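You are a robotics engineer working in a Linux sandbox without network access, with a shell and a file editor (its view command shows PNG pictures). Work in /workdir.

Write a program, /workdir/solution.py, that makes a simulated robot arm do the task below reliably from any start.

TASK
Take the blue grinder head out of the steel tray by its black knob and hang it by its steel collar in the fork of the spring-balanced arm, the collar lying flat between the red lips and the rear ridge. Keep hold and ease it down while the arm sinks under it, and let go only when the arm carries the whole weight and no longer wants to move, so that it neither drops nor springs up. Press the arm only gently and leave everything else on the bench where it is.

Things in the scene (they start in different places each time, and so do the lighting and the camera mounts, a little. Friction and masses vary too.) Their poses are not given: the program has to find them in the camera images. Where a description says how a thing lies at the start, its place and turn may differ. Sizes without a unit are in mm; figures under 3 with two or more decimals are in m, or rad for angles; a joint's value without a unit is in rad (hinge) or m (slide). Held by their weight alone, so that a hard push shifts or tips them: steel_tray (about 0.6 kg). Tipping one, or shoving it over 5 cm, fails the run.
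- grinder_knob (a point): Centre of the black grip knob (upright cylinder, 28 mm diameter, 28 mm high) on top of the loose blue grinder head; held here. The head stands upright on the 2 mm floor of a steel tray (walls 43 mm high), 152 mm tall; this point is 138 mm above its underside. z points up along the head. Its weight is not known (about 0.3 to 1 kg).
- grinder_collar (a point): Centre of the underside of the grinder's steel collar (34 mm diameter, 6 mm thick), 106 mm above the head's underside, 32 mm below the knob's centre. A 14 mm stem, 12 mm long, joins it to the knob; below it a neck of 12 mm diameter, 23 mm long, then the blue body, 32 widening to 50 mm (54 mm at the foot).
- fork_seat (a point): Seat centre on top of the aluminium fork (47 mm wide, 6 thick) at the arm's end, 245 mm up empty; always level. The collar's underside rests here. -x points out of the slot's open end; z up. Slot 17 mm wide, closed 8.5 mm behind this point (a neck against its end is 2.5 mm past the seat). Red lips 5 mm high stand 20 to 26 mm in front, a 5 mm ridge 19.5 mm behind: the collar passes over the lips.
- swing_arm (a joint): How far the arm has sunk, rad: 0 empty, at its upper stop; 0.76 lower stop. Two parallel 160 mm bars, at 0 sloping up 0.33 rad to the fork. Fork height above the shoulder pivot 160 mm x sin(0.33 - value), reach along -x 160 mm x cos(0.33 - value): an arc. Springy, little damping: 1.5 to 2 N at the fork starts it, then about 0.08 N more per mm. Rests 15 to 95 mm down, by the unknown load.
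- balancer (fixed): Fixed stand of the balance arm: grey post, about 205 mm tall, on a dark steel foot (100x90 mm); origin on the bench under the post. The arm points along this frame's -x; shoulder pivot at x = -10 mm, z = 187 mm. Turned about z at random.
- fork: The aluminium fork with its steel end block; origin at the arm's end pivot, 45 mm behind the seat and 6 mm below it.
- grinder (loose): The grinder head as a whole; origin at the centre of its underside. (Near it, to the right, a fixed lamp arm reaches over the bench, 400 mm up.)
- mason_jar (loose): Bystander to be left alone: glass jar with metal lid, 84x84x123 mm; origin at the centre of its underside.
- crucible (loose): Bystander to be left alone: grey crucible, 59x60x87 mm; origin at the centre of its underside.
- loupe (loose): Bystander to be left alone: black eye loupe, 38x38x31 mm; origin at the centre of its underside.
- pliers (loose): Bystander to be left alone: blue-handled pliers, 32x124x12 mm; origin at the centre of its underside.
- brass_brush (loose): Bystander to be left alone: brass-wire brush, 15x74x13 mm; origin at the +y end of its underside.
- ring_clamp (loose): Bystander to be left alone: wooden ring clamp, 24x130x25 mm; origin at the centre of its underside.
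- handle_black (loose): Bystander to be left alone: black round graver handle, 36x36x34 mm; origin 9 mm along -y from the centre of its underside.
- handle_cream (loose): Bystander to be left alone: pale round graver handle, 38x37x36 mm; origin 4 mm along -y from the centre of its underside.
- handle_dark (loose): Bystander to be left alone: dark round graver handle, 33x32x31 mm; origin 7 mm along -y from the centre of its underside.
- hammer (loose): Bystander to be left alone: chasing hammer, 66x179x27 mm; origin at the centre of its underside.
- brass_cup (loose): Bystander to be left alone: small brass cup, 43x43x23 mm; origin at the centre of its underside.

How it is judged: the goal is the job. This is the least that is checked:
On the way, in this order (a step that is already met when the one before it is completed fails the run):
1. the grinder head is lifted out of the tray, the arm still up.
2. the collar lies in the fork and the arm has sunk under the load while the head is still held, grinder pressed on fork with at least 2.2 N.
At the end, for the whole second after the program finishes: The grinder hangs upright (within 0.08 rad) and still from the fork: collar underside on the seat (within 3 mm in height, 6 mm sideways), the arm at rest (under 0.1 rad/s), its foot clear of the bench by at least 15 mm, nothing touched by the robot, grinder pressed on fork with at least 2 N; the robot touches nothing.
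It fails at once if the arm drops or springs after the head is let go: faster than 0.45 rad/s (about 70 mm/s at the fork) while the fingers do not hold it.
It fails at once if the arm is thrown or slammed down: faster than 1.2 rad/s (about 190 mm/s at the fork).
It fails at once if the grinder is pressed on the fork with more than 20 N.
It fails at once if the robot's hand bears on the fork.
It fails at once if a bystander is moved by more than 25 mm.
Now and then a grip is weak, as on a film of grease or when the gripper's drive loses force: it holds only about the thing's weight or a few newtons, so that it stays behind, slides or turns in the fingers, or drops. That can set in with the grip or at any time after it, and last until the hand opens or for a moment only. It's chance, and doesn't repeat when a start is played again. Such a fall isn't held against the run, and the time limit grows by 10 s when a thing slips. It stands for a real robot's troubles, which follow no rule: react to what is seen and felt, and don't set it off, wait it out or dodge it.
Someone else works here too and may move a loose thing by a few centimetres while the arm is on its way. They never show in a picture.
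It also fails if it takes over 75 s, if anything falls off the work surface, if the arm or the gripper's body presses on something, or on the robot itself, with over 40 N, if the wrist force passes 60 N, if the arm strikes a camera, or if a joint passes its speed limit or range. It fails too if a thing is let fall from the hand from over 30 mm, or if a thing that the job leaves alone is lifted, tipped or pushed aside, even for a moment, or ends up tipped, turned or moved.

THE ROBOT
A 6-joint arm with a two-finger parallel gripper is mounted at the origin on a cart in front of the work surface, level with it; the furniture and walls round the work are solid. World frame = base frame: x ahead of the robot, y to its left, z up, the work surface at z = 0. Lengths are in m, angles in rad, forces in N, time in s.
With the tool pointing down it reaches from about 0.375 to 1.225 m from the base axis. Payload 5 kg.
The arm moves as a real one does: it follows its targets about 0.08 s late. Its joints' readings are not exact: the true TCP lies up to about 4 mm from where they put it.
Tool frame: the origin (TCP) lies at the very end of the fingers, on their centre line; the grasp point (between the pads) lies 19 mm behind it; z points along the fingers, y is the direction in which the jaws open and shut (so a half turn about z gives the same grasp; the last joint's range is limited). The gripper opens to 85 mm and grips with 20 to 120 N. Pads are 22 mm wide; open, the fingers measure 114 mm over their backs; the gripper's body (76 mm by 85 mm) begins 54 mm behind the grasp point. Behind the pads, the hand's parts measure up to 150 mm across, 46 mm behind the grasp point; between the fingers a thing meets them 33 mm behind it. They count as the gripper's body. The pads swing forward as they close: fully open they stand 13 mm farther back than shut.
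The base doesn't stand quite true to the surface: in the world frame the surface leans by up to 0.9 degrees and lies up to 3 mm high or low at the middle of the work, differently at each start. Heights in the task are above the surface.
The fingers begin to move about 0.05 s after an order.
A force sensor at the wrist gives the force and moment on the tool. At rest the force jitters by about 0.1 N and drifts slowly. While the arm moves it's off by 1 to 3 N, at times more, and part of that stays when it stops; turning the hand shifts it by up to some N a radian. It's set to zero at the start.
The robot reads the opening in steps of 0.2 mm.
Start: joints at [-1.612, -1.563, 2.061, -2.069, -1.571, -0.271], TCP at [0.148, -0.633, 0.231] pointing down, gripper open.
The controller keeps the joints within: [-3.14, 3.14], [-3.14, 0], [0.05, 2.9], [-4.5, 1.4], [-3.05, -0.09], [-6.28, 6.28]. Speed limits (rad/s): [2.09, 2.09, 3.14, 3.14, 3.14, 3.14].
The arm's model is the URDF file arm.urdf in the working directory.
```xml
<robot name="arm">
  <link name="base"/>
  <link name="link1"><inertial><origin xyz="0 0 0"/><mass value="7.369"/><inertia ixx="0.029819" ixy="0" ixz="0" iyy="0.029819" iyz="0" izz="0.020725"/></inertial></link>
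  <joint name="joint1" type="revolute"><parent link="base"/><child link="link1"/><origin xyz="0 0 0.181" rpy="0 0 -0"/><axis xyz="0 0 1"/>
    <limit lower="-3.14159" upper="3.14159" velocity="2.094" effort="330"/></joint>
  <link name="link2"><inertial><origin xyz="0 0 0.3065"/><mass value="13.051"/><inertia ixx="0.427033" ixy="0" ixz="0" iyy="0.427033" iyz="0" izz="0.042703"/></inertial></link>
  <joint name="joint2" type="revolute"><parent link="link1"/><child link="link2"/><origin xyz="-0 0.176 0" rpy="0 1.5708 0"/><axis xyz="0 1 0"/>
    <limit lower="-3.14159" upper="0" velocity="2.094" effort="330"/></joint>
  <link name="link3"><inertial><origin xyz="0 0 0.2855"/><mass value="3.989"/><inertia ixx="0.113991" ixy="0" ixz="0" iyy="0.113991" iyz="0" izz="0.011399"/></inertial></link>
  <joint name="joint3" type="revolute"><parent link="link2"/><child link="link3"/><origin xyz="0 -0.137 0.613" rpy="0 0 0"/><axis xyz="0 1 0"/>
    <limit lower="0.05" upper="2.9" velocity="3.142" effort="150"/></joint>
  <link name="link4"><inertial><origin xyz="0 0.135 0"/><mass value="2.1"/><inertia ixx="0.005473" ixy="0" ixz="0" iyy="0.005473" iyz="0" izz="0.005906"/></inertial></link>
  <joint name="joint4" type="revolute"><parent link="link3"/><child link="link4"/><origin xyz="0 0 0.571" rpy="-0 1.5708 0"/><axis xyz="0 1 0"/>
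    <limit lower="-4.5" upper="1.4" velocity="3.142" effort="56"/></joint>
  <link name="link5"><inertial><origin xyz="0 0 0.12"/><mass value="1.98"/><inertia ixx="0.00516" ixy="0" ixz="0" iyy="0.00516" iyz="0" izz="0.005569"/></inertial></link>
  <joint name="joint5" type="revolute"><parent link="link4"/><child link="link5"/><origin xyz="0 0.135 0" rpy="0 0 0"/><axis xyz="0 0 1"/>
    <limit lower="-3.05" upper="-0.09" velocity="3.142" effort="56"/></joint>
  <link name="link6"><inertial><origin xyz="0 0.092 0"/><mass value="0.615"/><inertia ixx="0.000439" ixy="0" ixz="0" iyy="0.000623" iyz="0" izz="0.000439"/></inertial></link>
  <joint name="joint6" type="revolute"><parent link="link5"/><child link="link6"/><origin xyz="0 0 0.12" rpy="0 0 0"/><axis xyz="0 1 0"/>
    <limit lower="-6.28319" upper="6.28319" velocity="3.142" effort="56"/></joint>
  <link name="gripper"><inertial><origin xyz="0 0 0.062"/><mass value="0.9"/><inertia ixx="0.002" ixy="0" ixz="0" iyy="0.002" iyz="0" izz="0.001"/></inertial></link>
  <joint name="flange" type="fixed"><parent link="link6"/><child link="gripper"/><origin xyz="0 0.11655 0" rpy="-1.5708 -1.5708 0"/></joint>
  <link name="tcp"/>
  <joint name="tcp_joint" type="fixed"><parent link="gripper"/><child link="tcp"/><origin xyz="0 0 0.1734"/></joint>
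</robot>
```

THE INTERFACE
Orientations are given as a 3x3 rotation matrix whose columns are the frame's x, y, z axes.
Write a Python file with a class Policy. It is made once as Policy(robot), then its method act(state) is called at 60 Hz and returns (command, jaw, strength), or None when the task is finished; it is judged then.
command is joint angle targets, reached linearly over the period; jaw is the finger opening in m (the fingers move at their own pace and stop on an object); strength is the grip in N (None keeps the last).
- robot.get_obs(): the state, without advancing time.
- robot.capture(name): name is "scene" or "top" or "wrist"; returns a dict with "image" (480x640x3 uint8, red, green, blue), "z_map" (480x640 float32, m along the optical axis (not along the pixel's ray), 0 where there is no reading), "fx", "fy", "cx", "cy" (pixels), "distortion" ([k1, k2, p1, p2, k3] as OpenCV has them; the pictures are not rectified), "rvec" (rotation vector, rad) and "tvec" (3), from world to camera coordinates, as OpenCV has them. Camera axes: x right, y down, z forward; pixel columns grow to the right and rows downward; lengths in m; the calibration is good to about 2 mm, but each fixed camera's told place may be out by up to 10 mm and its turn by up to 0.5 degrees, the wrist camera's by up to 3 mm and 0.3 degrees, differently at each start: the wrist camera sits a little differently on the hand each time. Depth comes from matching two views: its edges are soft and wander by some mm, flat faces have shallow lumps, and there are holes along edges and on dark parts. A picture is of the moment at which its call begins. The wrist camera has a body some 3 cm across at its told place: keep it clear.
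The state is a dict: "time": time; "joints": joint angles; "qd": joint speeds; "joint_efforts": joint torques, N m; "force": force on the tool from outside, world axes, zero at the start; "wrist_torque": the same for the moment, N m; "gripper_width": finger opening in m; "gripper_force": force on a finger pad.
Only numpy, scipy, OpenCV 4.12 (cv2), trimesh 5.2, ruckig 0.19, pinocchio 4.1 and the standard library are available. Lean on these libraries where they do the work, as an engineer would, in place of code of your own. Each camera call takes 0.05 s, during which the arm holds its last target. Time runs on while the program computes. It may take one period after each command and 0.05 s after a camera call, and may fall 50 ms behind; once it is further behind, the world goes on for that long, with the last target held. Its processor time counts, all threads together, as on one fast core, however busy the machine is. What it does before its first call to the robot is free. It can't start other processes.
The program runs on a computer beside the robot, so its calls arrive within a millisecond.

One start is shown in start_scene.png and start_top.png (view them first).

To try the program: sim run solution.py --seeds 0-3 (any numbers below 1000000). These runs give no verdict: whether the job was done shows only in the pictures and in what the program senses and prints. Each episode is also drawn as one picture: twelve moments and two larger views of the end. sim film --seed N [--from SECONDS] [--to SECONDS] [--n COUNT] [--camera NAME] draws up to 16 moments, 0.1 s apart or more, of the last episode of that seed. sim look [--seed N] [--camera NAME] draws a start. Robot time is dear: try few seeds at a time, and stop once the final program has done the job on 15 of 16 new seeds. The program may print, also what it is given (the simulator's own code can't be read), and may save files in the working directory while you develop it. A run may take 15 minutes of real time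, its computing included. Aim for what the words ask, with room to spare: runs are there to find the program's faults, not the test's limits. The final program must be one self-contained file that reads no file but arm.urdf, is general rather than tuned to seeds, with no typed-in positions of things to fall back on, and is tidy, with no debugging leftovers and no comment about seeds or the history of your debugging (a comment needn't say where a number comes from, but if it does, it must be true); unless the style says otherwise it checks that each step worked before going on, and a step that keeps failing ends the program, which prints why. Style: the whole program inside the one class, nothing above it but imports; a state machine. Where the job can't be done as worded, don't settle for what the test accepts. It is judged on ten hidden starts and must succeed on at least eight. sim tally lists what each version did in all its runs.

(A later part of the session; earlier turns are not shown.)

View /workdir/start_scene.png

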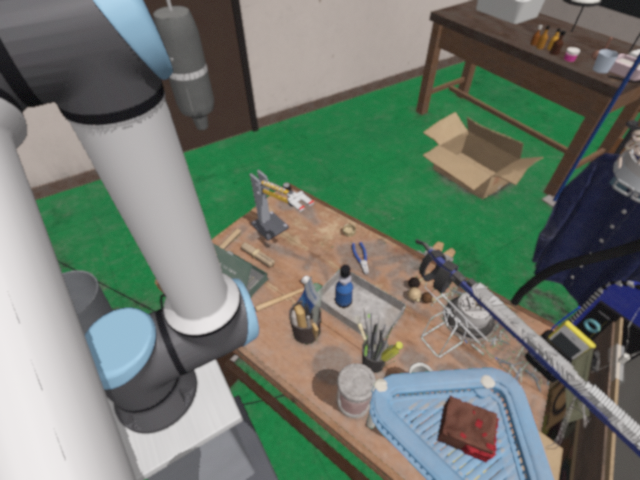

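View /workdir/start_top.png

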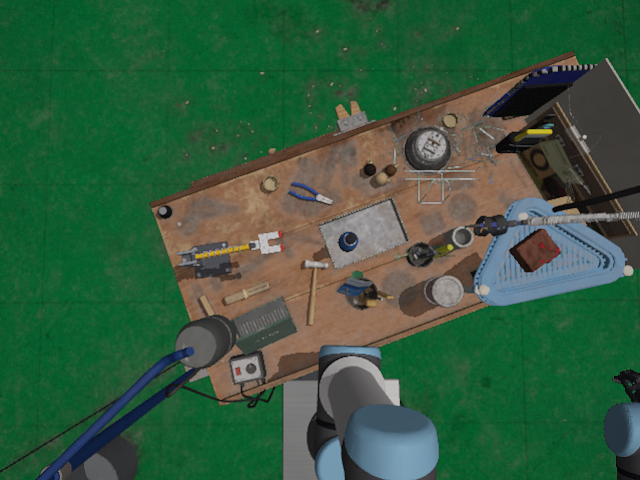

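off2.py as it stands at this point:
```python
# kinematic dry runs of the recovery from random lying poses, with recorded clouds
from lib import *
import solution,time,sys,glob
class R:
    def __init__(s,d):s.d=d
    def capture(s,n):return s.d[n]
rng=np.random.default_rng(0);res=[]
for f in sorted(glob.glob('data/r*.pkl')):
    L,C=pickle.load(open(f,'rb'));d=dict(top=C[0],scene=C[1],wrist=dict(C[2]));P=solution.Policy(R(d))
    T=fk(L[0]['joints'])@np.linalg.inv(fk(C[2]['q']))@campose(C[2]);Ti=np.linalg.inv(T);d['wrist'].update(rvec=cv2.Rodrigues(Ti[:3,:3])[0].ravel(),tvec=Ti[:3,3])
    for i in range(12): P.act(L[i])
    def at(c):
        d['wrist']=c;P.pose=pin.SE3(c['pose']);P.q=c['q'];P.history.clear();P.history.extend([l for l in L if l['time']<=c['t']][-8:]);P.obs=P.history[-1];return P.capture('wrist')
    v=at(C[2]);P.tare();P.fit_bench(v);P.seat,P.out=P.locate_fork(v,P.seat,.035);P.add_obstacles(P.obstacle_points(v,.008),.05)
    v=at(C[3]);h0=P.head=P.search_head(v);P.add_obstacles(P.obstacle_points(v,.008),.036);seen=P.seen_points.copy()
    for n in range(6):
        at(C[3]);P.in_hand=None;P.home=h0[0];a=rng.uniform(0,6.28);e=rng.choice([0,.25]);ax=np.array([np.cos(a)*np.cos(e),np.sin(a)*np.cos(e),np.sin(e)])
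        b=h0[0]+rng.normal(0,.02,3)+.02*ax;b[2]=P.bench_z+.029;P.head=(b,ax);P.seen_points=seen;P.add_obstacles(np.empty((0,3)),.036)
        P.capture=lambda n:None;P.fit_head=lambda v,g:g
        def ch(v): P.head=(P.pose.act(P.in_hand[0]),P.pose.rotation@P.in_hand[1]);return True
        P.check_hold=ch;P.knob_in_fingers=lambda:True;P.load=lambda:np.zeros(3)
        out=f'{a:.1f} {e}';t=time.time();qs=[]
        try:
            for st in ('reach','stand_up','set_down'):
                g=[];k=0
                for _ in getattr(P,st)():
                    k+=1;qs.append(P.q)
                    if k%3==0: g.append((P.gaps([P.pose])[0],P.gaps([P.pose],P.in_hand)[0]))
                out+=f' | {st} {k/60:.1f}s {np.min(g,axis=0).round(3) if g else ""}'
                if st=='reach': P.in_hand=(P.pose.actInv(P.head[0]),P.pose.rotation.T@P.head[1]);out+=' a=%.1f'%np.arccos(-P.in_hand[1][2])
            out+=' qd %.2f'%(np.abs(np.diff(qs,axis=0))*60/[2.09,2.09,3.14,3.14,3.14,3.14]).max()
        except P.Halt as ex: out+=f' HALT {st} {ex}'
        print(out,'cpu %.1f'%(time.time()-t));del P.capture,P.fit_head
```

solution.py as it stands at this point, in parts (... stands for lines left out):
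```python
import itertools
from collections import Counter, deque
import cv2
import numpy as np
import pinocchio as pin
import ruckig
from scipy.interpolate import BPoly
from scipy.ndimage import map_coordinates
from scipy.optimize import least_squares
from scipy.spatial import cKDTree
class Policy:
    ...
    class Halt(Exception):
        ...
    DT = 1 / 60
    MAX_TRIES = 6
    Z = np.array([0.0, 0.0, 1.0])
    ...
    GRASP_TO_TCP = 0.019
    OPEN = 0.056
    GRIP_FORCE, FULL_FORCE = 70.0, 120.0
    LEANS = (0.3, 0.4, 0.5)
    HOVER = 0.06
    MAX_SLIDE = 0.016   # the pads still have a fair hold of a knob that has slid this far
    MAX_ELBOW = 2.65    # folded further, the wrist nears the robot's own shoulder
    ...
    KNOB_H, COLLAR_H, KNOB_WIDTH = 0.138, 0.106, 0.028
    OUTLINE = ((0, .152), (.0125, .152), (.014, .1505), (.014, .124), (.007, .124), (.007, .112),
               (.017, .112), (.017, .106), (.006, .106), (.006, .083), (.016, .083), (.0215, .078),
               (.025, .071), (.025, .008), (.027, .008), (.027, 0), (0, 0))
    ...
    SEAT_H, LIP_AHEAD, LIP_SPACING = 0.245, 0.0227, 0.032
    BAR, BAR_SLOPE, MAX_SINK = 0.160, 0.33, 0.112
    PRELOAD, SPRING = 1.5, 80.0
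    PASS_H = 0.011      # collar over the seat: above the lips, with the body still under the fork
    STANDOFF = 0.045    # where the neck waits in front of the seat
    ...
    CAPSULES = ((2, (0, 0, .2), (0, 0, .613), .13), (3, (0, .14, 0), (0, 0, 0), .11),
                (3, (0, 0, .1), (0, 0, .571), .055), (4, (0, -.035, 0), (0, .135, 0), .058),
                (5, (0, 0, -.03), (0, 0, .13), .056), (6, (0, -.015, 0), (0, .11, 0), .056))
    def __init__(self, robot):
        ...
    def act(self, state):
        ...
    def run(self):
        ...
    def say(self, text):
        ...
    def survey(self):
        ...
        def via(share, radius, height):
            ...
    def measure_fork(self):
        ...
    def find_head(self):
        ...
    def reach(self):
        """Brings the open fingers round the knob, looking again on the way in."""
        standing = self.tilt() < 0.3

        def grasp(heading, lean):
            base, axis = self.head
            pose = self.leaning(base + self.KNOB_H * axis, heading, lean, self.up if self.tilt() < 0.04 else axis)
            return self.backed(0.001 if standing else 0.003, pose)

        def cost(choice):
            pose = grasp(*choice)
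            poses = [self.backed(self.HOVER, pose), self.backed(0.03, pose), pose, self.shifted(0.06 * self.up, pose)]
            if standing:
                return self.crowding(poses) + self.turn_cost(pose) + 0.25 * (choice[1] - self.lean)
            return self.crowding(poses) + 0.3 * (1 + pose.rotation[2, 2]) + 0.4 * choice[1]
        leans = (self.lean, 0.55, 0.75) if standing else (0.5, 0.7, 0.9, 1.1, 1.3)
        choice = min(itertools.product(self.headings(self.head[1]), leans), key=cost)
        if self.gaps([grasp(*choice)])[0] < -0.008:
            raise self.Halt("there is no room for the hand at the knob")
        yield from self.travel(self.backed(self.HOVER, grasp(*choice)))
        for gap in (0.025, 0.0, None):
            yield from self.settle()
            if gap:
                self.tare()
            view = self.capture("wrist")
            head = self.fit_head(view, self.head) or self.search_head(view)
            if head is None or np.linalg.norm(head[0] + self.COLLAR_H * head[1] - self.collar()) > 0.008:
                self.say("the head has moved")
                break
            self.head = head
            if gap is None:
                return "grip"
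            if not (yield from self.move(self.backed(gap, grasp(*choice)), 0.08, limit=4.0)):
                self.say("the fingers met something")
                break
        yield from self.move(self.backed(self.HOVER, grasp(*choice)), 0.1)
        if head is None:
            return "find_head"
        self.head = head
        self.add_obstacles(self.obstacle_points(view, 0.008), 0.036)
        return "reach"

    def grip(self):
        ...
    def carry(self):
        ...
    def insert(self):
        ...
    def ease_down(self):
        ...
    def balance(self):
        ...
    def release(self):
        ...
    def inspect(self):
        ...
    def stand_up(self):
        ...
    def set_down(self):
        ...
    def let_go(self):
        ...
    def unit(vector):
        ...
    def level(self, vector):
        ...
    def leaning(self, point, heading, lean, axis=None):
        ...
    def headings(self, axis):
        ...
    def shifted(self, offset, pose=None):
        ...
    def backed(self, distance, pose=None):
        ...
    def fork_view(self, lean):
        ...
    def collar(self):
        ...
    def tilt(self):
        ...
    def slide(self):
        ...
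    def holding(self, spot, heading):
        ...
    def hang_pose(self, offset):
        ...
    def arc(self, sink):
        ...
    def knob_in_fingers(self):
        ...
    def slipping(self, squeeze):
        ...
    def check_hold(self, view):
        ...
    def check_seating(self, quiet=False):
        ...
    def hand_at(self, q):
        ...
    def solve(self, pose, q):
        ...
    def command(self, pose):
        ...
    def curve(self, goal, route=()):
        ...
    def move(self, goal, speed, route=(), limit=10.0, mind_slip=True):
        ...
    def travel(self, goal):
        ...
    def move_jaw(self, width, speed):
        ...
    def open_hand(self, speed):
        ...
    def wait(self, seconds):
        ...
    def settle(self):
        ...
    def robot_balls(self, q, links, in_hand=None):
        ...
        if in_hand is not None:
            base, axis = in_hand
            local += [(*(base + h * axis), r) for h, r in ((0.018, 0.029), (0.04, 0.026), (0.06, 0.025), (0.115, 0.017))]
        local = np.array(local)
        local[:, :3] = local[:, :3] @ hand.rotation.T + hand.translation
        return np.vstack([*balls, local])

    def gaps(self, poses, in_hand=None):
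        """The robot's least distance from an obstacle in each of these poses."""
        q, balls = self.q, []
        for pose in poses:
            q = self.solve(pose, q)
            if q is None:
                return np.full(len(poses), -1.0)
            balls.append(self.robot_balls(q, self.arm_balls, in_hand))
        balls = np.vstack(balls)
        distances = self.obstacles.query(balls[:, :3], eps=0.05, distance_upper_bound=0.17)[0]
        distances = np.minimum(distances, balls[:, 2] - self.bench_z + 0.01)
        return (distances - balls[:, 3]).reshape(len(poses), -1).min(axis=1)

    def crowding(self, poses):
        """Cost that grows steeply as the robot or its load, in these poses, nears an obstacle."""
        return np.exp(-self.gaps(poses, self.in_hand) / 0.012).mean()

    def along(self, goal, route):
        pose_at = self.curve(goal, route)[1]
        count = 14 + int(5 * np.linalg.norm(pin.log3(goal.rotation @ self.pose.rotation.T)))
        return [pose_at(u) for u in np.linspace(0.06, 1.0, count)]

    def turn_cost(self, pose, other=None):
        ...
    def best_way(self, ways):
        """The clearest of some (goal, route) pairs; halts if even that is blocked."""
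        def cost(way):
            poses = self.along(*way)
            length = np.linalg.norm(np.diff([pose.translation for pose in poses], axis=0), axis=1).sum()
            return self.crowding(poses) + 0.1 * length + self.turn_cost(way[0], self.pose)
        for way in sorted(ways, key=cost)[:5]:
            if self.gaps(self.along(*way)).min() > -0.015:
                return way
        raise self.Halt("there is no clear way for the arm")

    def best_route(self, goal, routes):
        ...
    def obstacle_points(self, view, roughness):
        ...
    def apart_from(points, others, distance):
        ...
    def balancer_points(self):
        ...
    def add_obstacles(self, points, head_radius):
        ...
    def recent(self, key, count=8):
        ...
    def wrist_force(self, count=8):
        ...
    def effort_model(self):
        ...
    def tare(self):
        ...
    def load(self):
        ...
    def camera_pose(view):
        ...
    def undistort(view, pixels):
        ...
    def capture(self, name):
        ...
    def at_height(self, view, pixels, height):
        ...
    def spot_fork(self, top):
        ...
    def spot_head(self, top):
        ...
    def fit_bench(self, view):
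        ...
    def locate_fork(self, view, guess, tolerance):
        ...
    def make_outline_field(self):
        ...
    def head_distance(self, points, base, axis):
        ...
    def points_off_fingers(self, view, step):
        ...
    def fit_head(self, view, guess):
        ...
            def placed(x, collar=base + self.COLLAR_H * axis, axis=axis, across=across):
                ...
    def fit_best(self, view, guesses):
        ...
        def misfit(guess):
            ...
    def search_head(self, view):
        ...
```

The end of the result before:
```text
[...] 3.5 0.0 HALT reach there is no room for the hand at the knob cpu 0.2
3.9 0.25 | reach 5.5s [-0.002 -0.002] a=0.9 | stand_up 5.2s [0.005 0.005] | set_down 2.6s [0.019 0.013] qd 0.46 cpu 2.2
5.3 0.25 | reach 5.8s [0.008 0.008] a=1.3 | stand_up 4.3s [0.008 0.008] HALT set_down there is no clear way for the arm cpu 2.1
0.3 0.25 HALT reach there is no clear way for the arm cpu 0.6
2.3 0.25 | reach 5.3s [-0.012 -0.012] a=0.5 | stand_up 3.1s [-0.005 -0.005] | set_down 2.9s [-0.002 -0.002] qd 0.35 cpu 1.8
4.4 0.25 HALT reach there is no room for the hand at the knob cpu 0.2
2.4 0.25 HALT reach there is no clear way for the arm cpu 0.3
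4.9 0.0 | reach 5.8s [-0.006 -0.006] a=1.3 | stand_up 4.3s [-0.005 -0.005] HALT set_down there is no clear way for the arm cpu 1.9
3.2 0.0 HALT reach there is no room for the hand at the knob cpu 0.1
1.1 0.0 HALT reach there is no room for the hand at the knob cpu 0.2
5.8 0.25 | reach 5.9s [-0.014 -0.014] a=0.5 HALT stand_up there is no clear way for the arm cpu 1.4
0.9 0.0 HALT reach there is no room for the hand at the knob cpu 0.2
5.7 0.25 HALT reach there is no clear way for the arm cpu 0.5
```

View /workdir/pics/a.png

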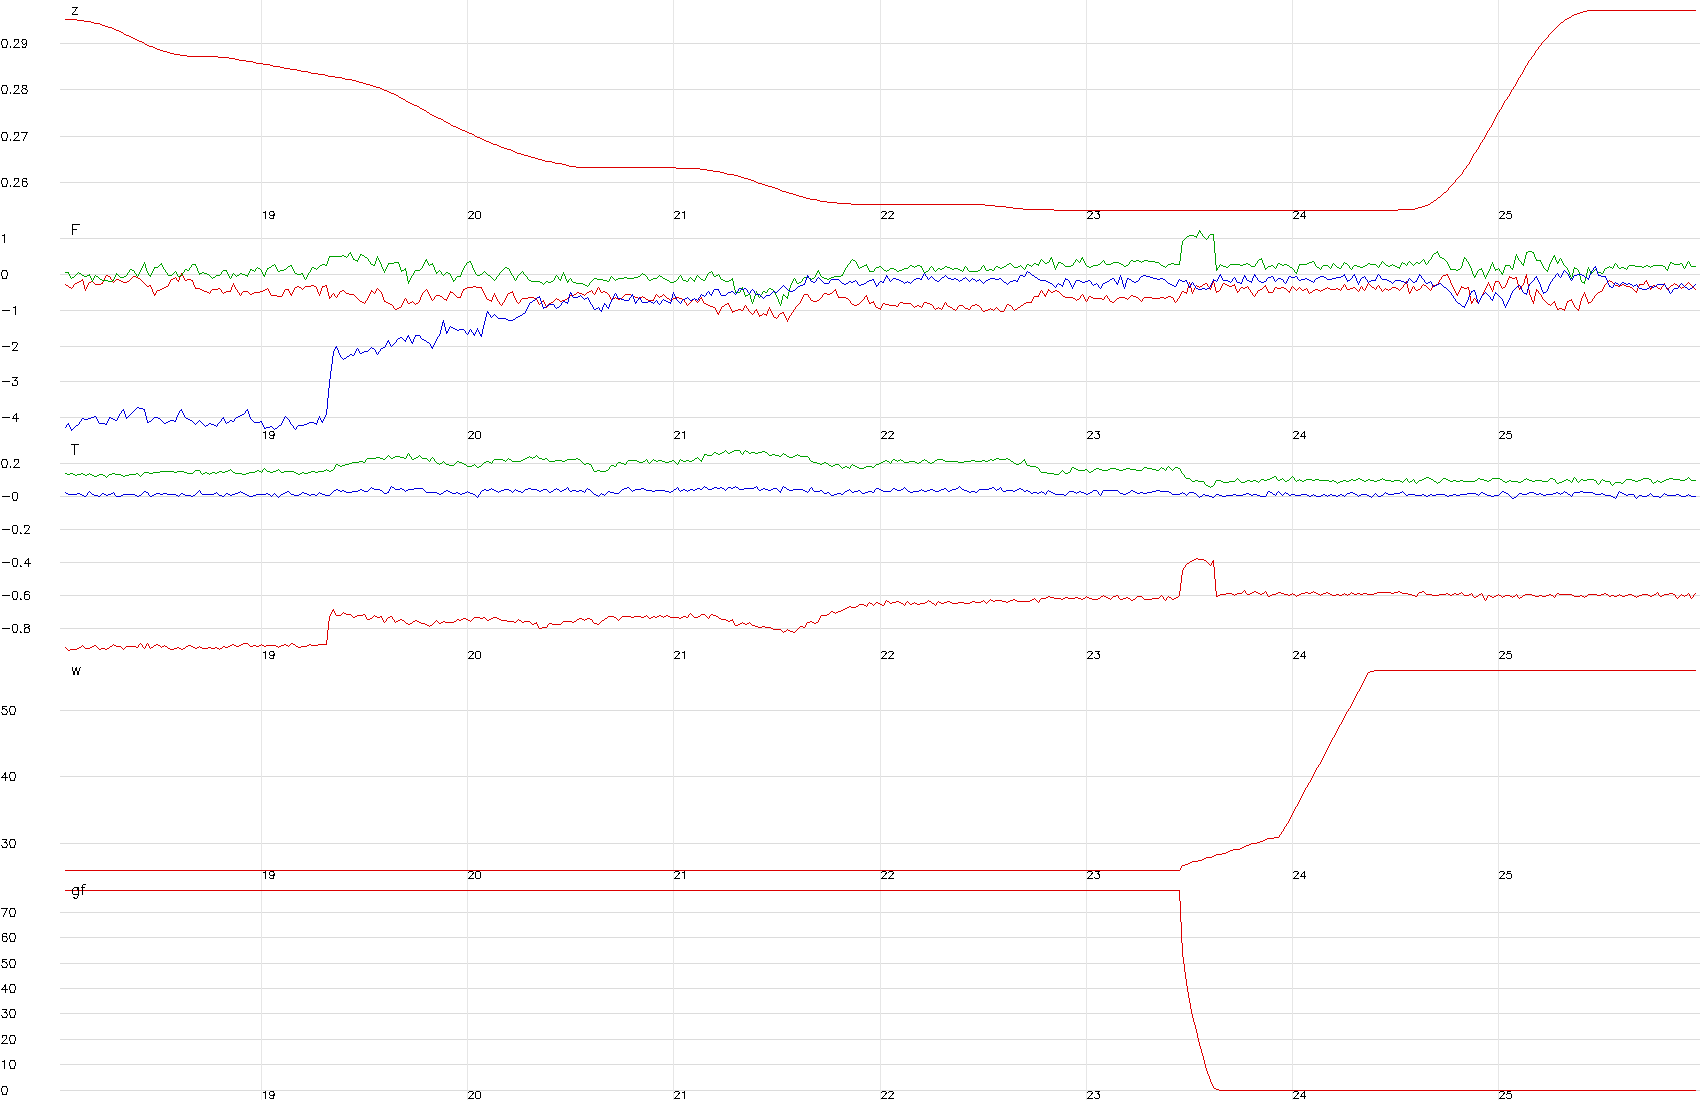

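```bash
cd /workdir; cat > edit3.py <<'E'
exec(open('edit.py').read().split("rep('''")[0])
rep("def gaps(self, poses, in_hand=None):","def gaps(self, poses, links, in_hand=None):")
rep("self.robot_balls(q, self.arm_balls, in_hand)","self.robot_balls(q, links, in_hand)")
rep("self.gaps(poses, self.in_hand)","self.gaps(poses, self.arm_balls, self.in_hand)")
rep("if self.gaps(self.along(*way)).min() > -0.015:","if not self.blocked(self.along(*way)):")
rep("if self.gaps([grasp(*choice)])[0] < -0.008:","if self.blocked([grasp(*choice)]):")
rep("    def along(self",'''    def blocked(self, poses):
        """True if an obstacle is well inside the balls round the forearm, the wrist or the hand."""
        return self.gaps(poses, self.arm_balls[2:]).min() < -0.012

    def along(self''')
open('solution.py','w').write(s)
s=open('off2.py').read()
rep("P.gaps([P.pose])[0],P.gaps([P.pose],P.in_hand)[0]","P.gaps([P.pose],P.arm_balls)[0],P.gaps([P.pose],P.arm_balls,P.in_hand)[0]")
between("        at(C[3]);P.in_hand","        P.capture=",'''        at(C[3]);P.in_hand=None;P.home=h0[0]
        from scipy.spatial import cKDTree
        tr=cKDTree(seen);hs=np.linspace(.025,.14,12);rs=np.interp(hs,[0,.065,.09,.1,.11,.15],[.025,.025,.007,.012,.016,.014]);ok=False
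        while not ok:
            a=rng.uniform(0,6.28);b=h0[0]+rng.normal(0,.025,3)+.02*np.array([np.cos(a),np.sin(a),0]);b[2]=P.bench_z+.029
            for e in (0,.1,.2,.3,.4,.5):
                ax=np.array([np.cos(a)*np.cos(e),np.sin(a)*np.cos(e),np.sin(e)])
                if (tr.query(b+hs[:,None]*ax)[0]>rs).all(): ok=True;break
        P.head=(b,ax);P.seen_points=seen;P.add_obstacles(np.empty((0,3)),.036)
''')
rep("out=f'{a:.1f} {e}'","out=f'{a:.1f} {e} {(b+.138*ax).round(2)}'")
rep("        except P.Halt as ex: out+=f' HALT {st} {ex}'","        except P.Halt as ex: out+=f' HALT {st} {ex}'")
open('off2.py','w').write(s)
E
python3 edit3.py; python3 off2.py | sort -n
```

```text
1.0 0.5 [0.58 0.07 0.1 ] | reach 5.5s [0.015 0.015] a=0.7 | stand_up 4.5s [0.002 0.002] | set_down 2.6s [0.008 0.007] qd 0.19 cpu 1.8
1.0 0.5 [0.62 0.03 0.1 ] | reach 5.0s [0.022 0.022] a=0.5 | stand_up 4.1s [0.022 0.012] | set_down 2.7s [0.034 0.012] qd 0.26 cpu 3.2
1.2 0.2 [0.58 0.06 0.06] | reach 5.0s [0.009 0.009] a=0.7 | stand_up 5.2s [0.006 0.004] | set_down 2.7s [ 0.036 -0.002] qd 0.32 cpu 1.7
2.0 0.5 [0.49 0.08 0.09] | reach 5.3s [-0.004 -0.004] a=0.9 | stand_up 3.0s [-0.005 -0.005] | set_down 2.6s [0.015 0.013] qd 0.22 cpu 1.7
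2.3 0.2 [0.47 0.01 0.06] | reach 5.8s [-0.01 -0.01] a=1.3 | stand_up 4.4s [-0.01 -0.01] | set_down 2.6s [0.018 0.012] qd 0.22 cpu 2.1
2.3 0.3 [0.47 0.06 0.08] | reach 5.3s [0.017 0.017] a=1.1 | stand_up 4.8s [0.017 0.011] | set_down 2.6s [0.016 0.011] qd 0.24 cpu 1.8
2.5 0.2 [0.45 0.02 0.06] HALT reach there is no clear way for the arm cpu 0.4
2.6 0.3 [0.45 0.03 0.08] | reach 5.8s [-0.003 -0.003] a=1.3 | stand_up 5.0s [-0.011 -0.011] HALT set_down there is no clear way for the arm cpu 1.7
2.6 0.5 [0.46 0.05 0.09] | reach 5.3s [0.003 0.003] a=1.3 | stand_up 4.5s [0.003 0.003] | set_down 2.7s [-0.016 -0.016] qd 0.18 cpu 1.8
2.8 0.3 [0.45 0.02 0.07] | reach 5.8s [-0.009 -0.009] a=1.3 | stand_up 4.4s [-0.007 -0.007] | set_down 2.7s [-0.016 -0.016] qd 0.22 cpu 2.1
3.1 0.4 [ 0.42 -0.02  0.08] HALT reach there is no room for the hand at the knob cpu 0.1
3.5 0.1 [ 0.45 -0.04  0.04] | reach 5.3s [-0.012 -0.012] a=1.3 | stand_up 4.8s [-0.012 -0.012] | set_down 4.2s [-0.099 -0.099] qd 0.58 cpu 2.1
3.6 0.2 [ 0.45 -0.09  0.06] | reach 5.5s [-0.006 -0.006] a=1.1 | stand_up 4.3s [-0.003 -0.003] | set_down 2.8s [0.03  0.013] qd 0.43 cpu 1.6
3.6 0.4 [ 0.45 -0.11  0.09] | reach 5.4s [0.001 0.001] a=0.7 | stand_up 4.2s [0.011 0.011] | set_down 2.8s [0.02  0.012] qd 0.56 cpu 3.0
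4.5 0.3 [ 0.53 -0.19  0.07] HALT reach there is no room for the hand at the knob cpu 0.2
4.6 0.3 [ 0.56 -0.18  0.07] | reach 6.0s [-0.002 -0.002] a=1.3 | stand_up 4.2s [0.003 0.003] | set_down 2.7s [-0.011 -0.011] qd 0.30 cpu 2.5
4.8 0 [ 0.64 -0.1   0.03] HALT reach there is no clear way for the arm cpu 0.8
5.0 0.2 [ 0.7  -0.11  0.06] | reach 5.5s [0.008 0.008] a=1.3 | stand_up 4.3s [0.004 0.004] HALT set_down there is no clear way for the arm cpu 2.0
5.1 0 [ 0.64 -0.21  0.03] HALT reach there is no room for the hand at the knob cpu 0.4
5.1 0.3 [ 0.61 -0.17  0.08] | reach 5.6s [0.017 0.017] a=1.3 | stand_up 4.2s [0.019 0.008] | set_down 2.8s [0.018 0.012] qd 0.37 cpu 1.8
5.1 0.3 [ 0.62 -0.17  0.07] | reach 6.2s [-0. -0.] a=1.3 | stand_up 4.3s [-0. -0.] | set_down 2.7s [-0.003 -0.003] qd 0.32 cpu 1.7
5.2 0 [ 0.61 -0.13  0.03] | reach 6.0s [-0.033 -0.033] a=1.1 | stand_up 4.5s [-0.03 -0.03] HALT set_down there is no clear way for the arm cpu 1.8
5.2 0 [ 0.62 -0.18  0.03] HALT reach there is no room for the hand at the knob cpu 0.2
5.2 0 [ 0.63 -0.18  0.03] | reach 5.7s [-0.023 -0.023] a=1.1 | stand_up 4.6s [-0.016 -0.016] | set_down 4.1s [-0.064 -0.064] qd 0.57 cpu 3.4
5.2 0.1 [ 0.63 -0.16  0.04] HALT reach there is no room for the hand at the knob cpu 0.3
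5.2 0.3 [ 0.62 -0.18  0.07] | reach 6.1s [0.017 0.017] a=1.3 | stand_up 4.3s [0.019 0.009] | set_down 2.7s [-0.008 -0.008] qd 0.30 cpu 2.0
5.3 0 [ 0.73 -0.07  0.03] | reach 6.2s [-0.011 -0.011] a=0.9 | stand_up 4.8s [-0.014 -0.014] | set_down 2.7s [0.036 0.01 ] qd 0.30 cpu 2.2
5.3 0.5 [ 0.63 -0.13  0.09] | reach 5.5s [0.015 0.015] a=1.3 | stand_up 4.2s [0.015 0.011] | set_down 2.7s [-0.016 -0.016] qd 0.49 cpu 2.0
5.4 0.3 [ 0.64 -0.16  0.07] | reach 6.1s [-0.006 -0.006] a=1.3 | stand_up 4.3s [-0.006 -0.006] | set_down 2.7s [-0.003 -0.003] qd 0.35 cpu 1.6
5.4 0.3 [ 0.64 -0.16  0.08] | reach 5.8s [-0.019 -0.019] a=0.7 | stand_up 4.7s [-0.018 -0.018] | set_down 2.8s [0.033 0.012] qd 0.45 cpu 2.2
5.4 0.3 [ 0.65 -0.17  0.07] | reach 6.0s [-0.001 -0.001] a=1.3 | stand_up 4.3s [-0.001 -0.001] | set_down 2.7s [-0.008 -0.008] qd 0.35 cpu 2.4
5.4 0.4 [ 0.63 -0.14  0.09] | reach 5.8s [0.017 0.017] a=1.3 | stand_up 4.3s [0.013 0.012] HALT set_down there is no clear way for the arm cpu 1.6
5.4 0.4 [ 0.64 -0.21  0.08] | reach 6.1s [-0.002 -0.002] a=1.3 | stand_up 4.3s [-0.002 -0.002] | set_down 2.7s [-0.003 -0.003] qd 0.35 cpu 1.6
5.5 0.5 [ 0.67 -0.16  0.1 ] | reach 5.9s [0.019 0.019] a=1.3 | stand_up 4.3s [0.019 0.007] HALT set_down there is no clear way for the arm cpu 2.3
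5.6 0.2 [ 0.73 -0.1   0.06] | reach 6.0s [-0.013 -0.013] a=0.5 | stand_up 4.3s [-0.013 -0.013] | set_down 2.8s [0.029 0.01 ] qd 0.31 cpu 2.3
5.6 0.3 [ 0.65 -0.13  0.07] HALT reach there is no clear way for the arm cpu 0.5
5.6 0.5 [ 0.65 -0.18  0.1 ] HALT reach there is no clear way for the arm cpu 0.5
5.7 0.3 [ 0.65 -0.11  0.07] | reach 5.2s [0.009 0.009] a=1.3 | stand_up 4.5s [0.009 0.009] HALT set_down there is no clear way for the arm cpu 1.8
5.7 0.5 [ 0.64 -0.08  0.09] | reach 5.1s [0.015 0.015] a=1.1 | stand_up 4.1s [0.015 0.011] | set_down 3.1s [0.005 0.005] qd 0.49 cpu 2.1
6.0 0.3 [ 0.67 -0.14  0.07] HALT reach there is no room for the hand at the knob cpu 0.5
6.1 0 [0.8  0.01 0.03] | reach 5.7s [-0.029 -0.029] a=0.5 | stand_up 4.4s [-0.038 -0.038] | set_down 2.7s [0.033 0.01 ] qd 0.28 cpu 1.6
6.1 0.3 [ 0.65 -0.07  0.07] | reach 5.5s [0.004 0.004] a=1.3 | stand_up 4.3s [0.004 0.004] | set_down 2.8s [-0. -0.] qd 0.83 cpu 2.0
```

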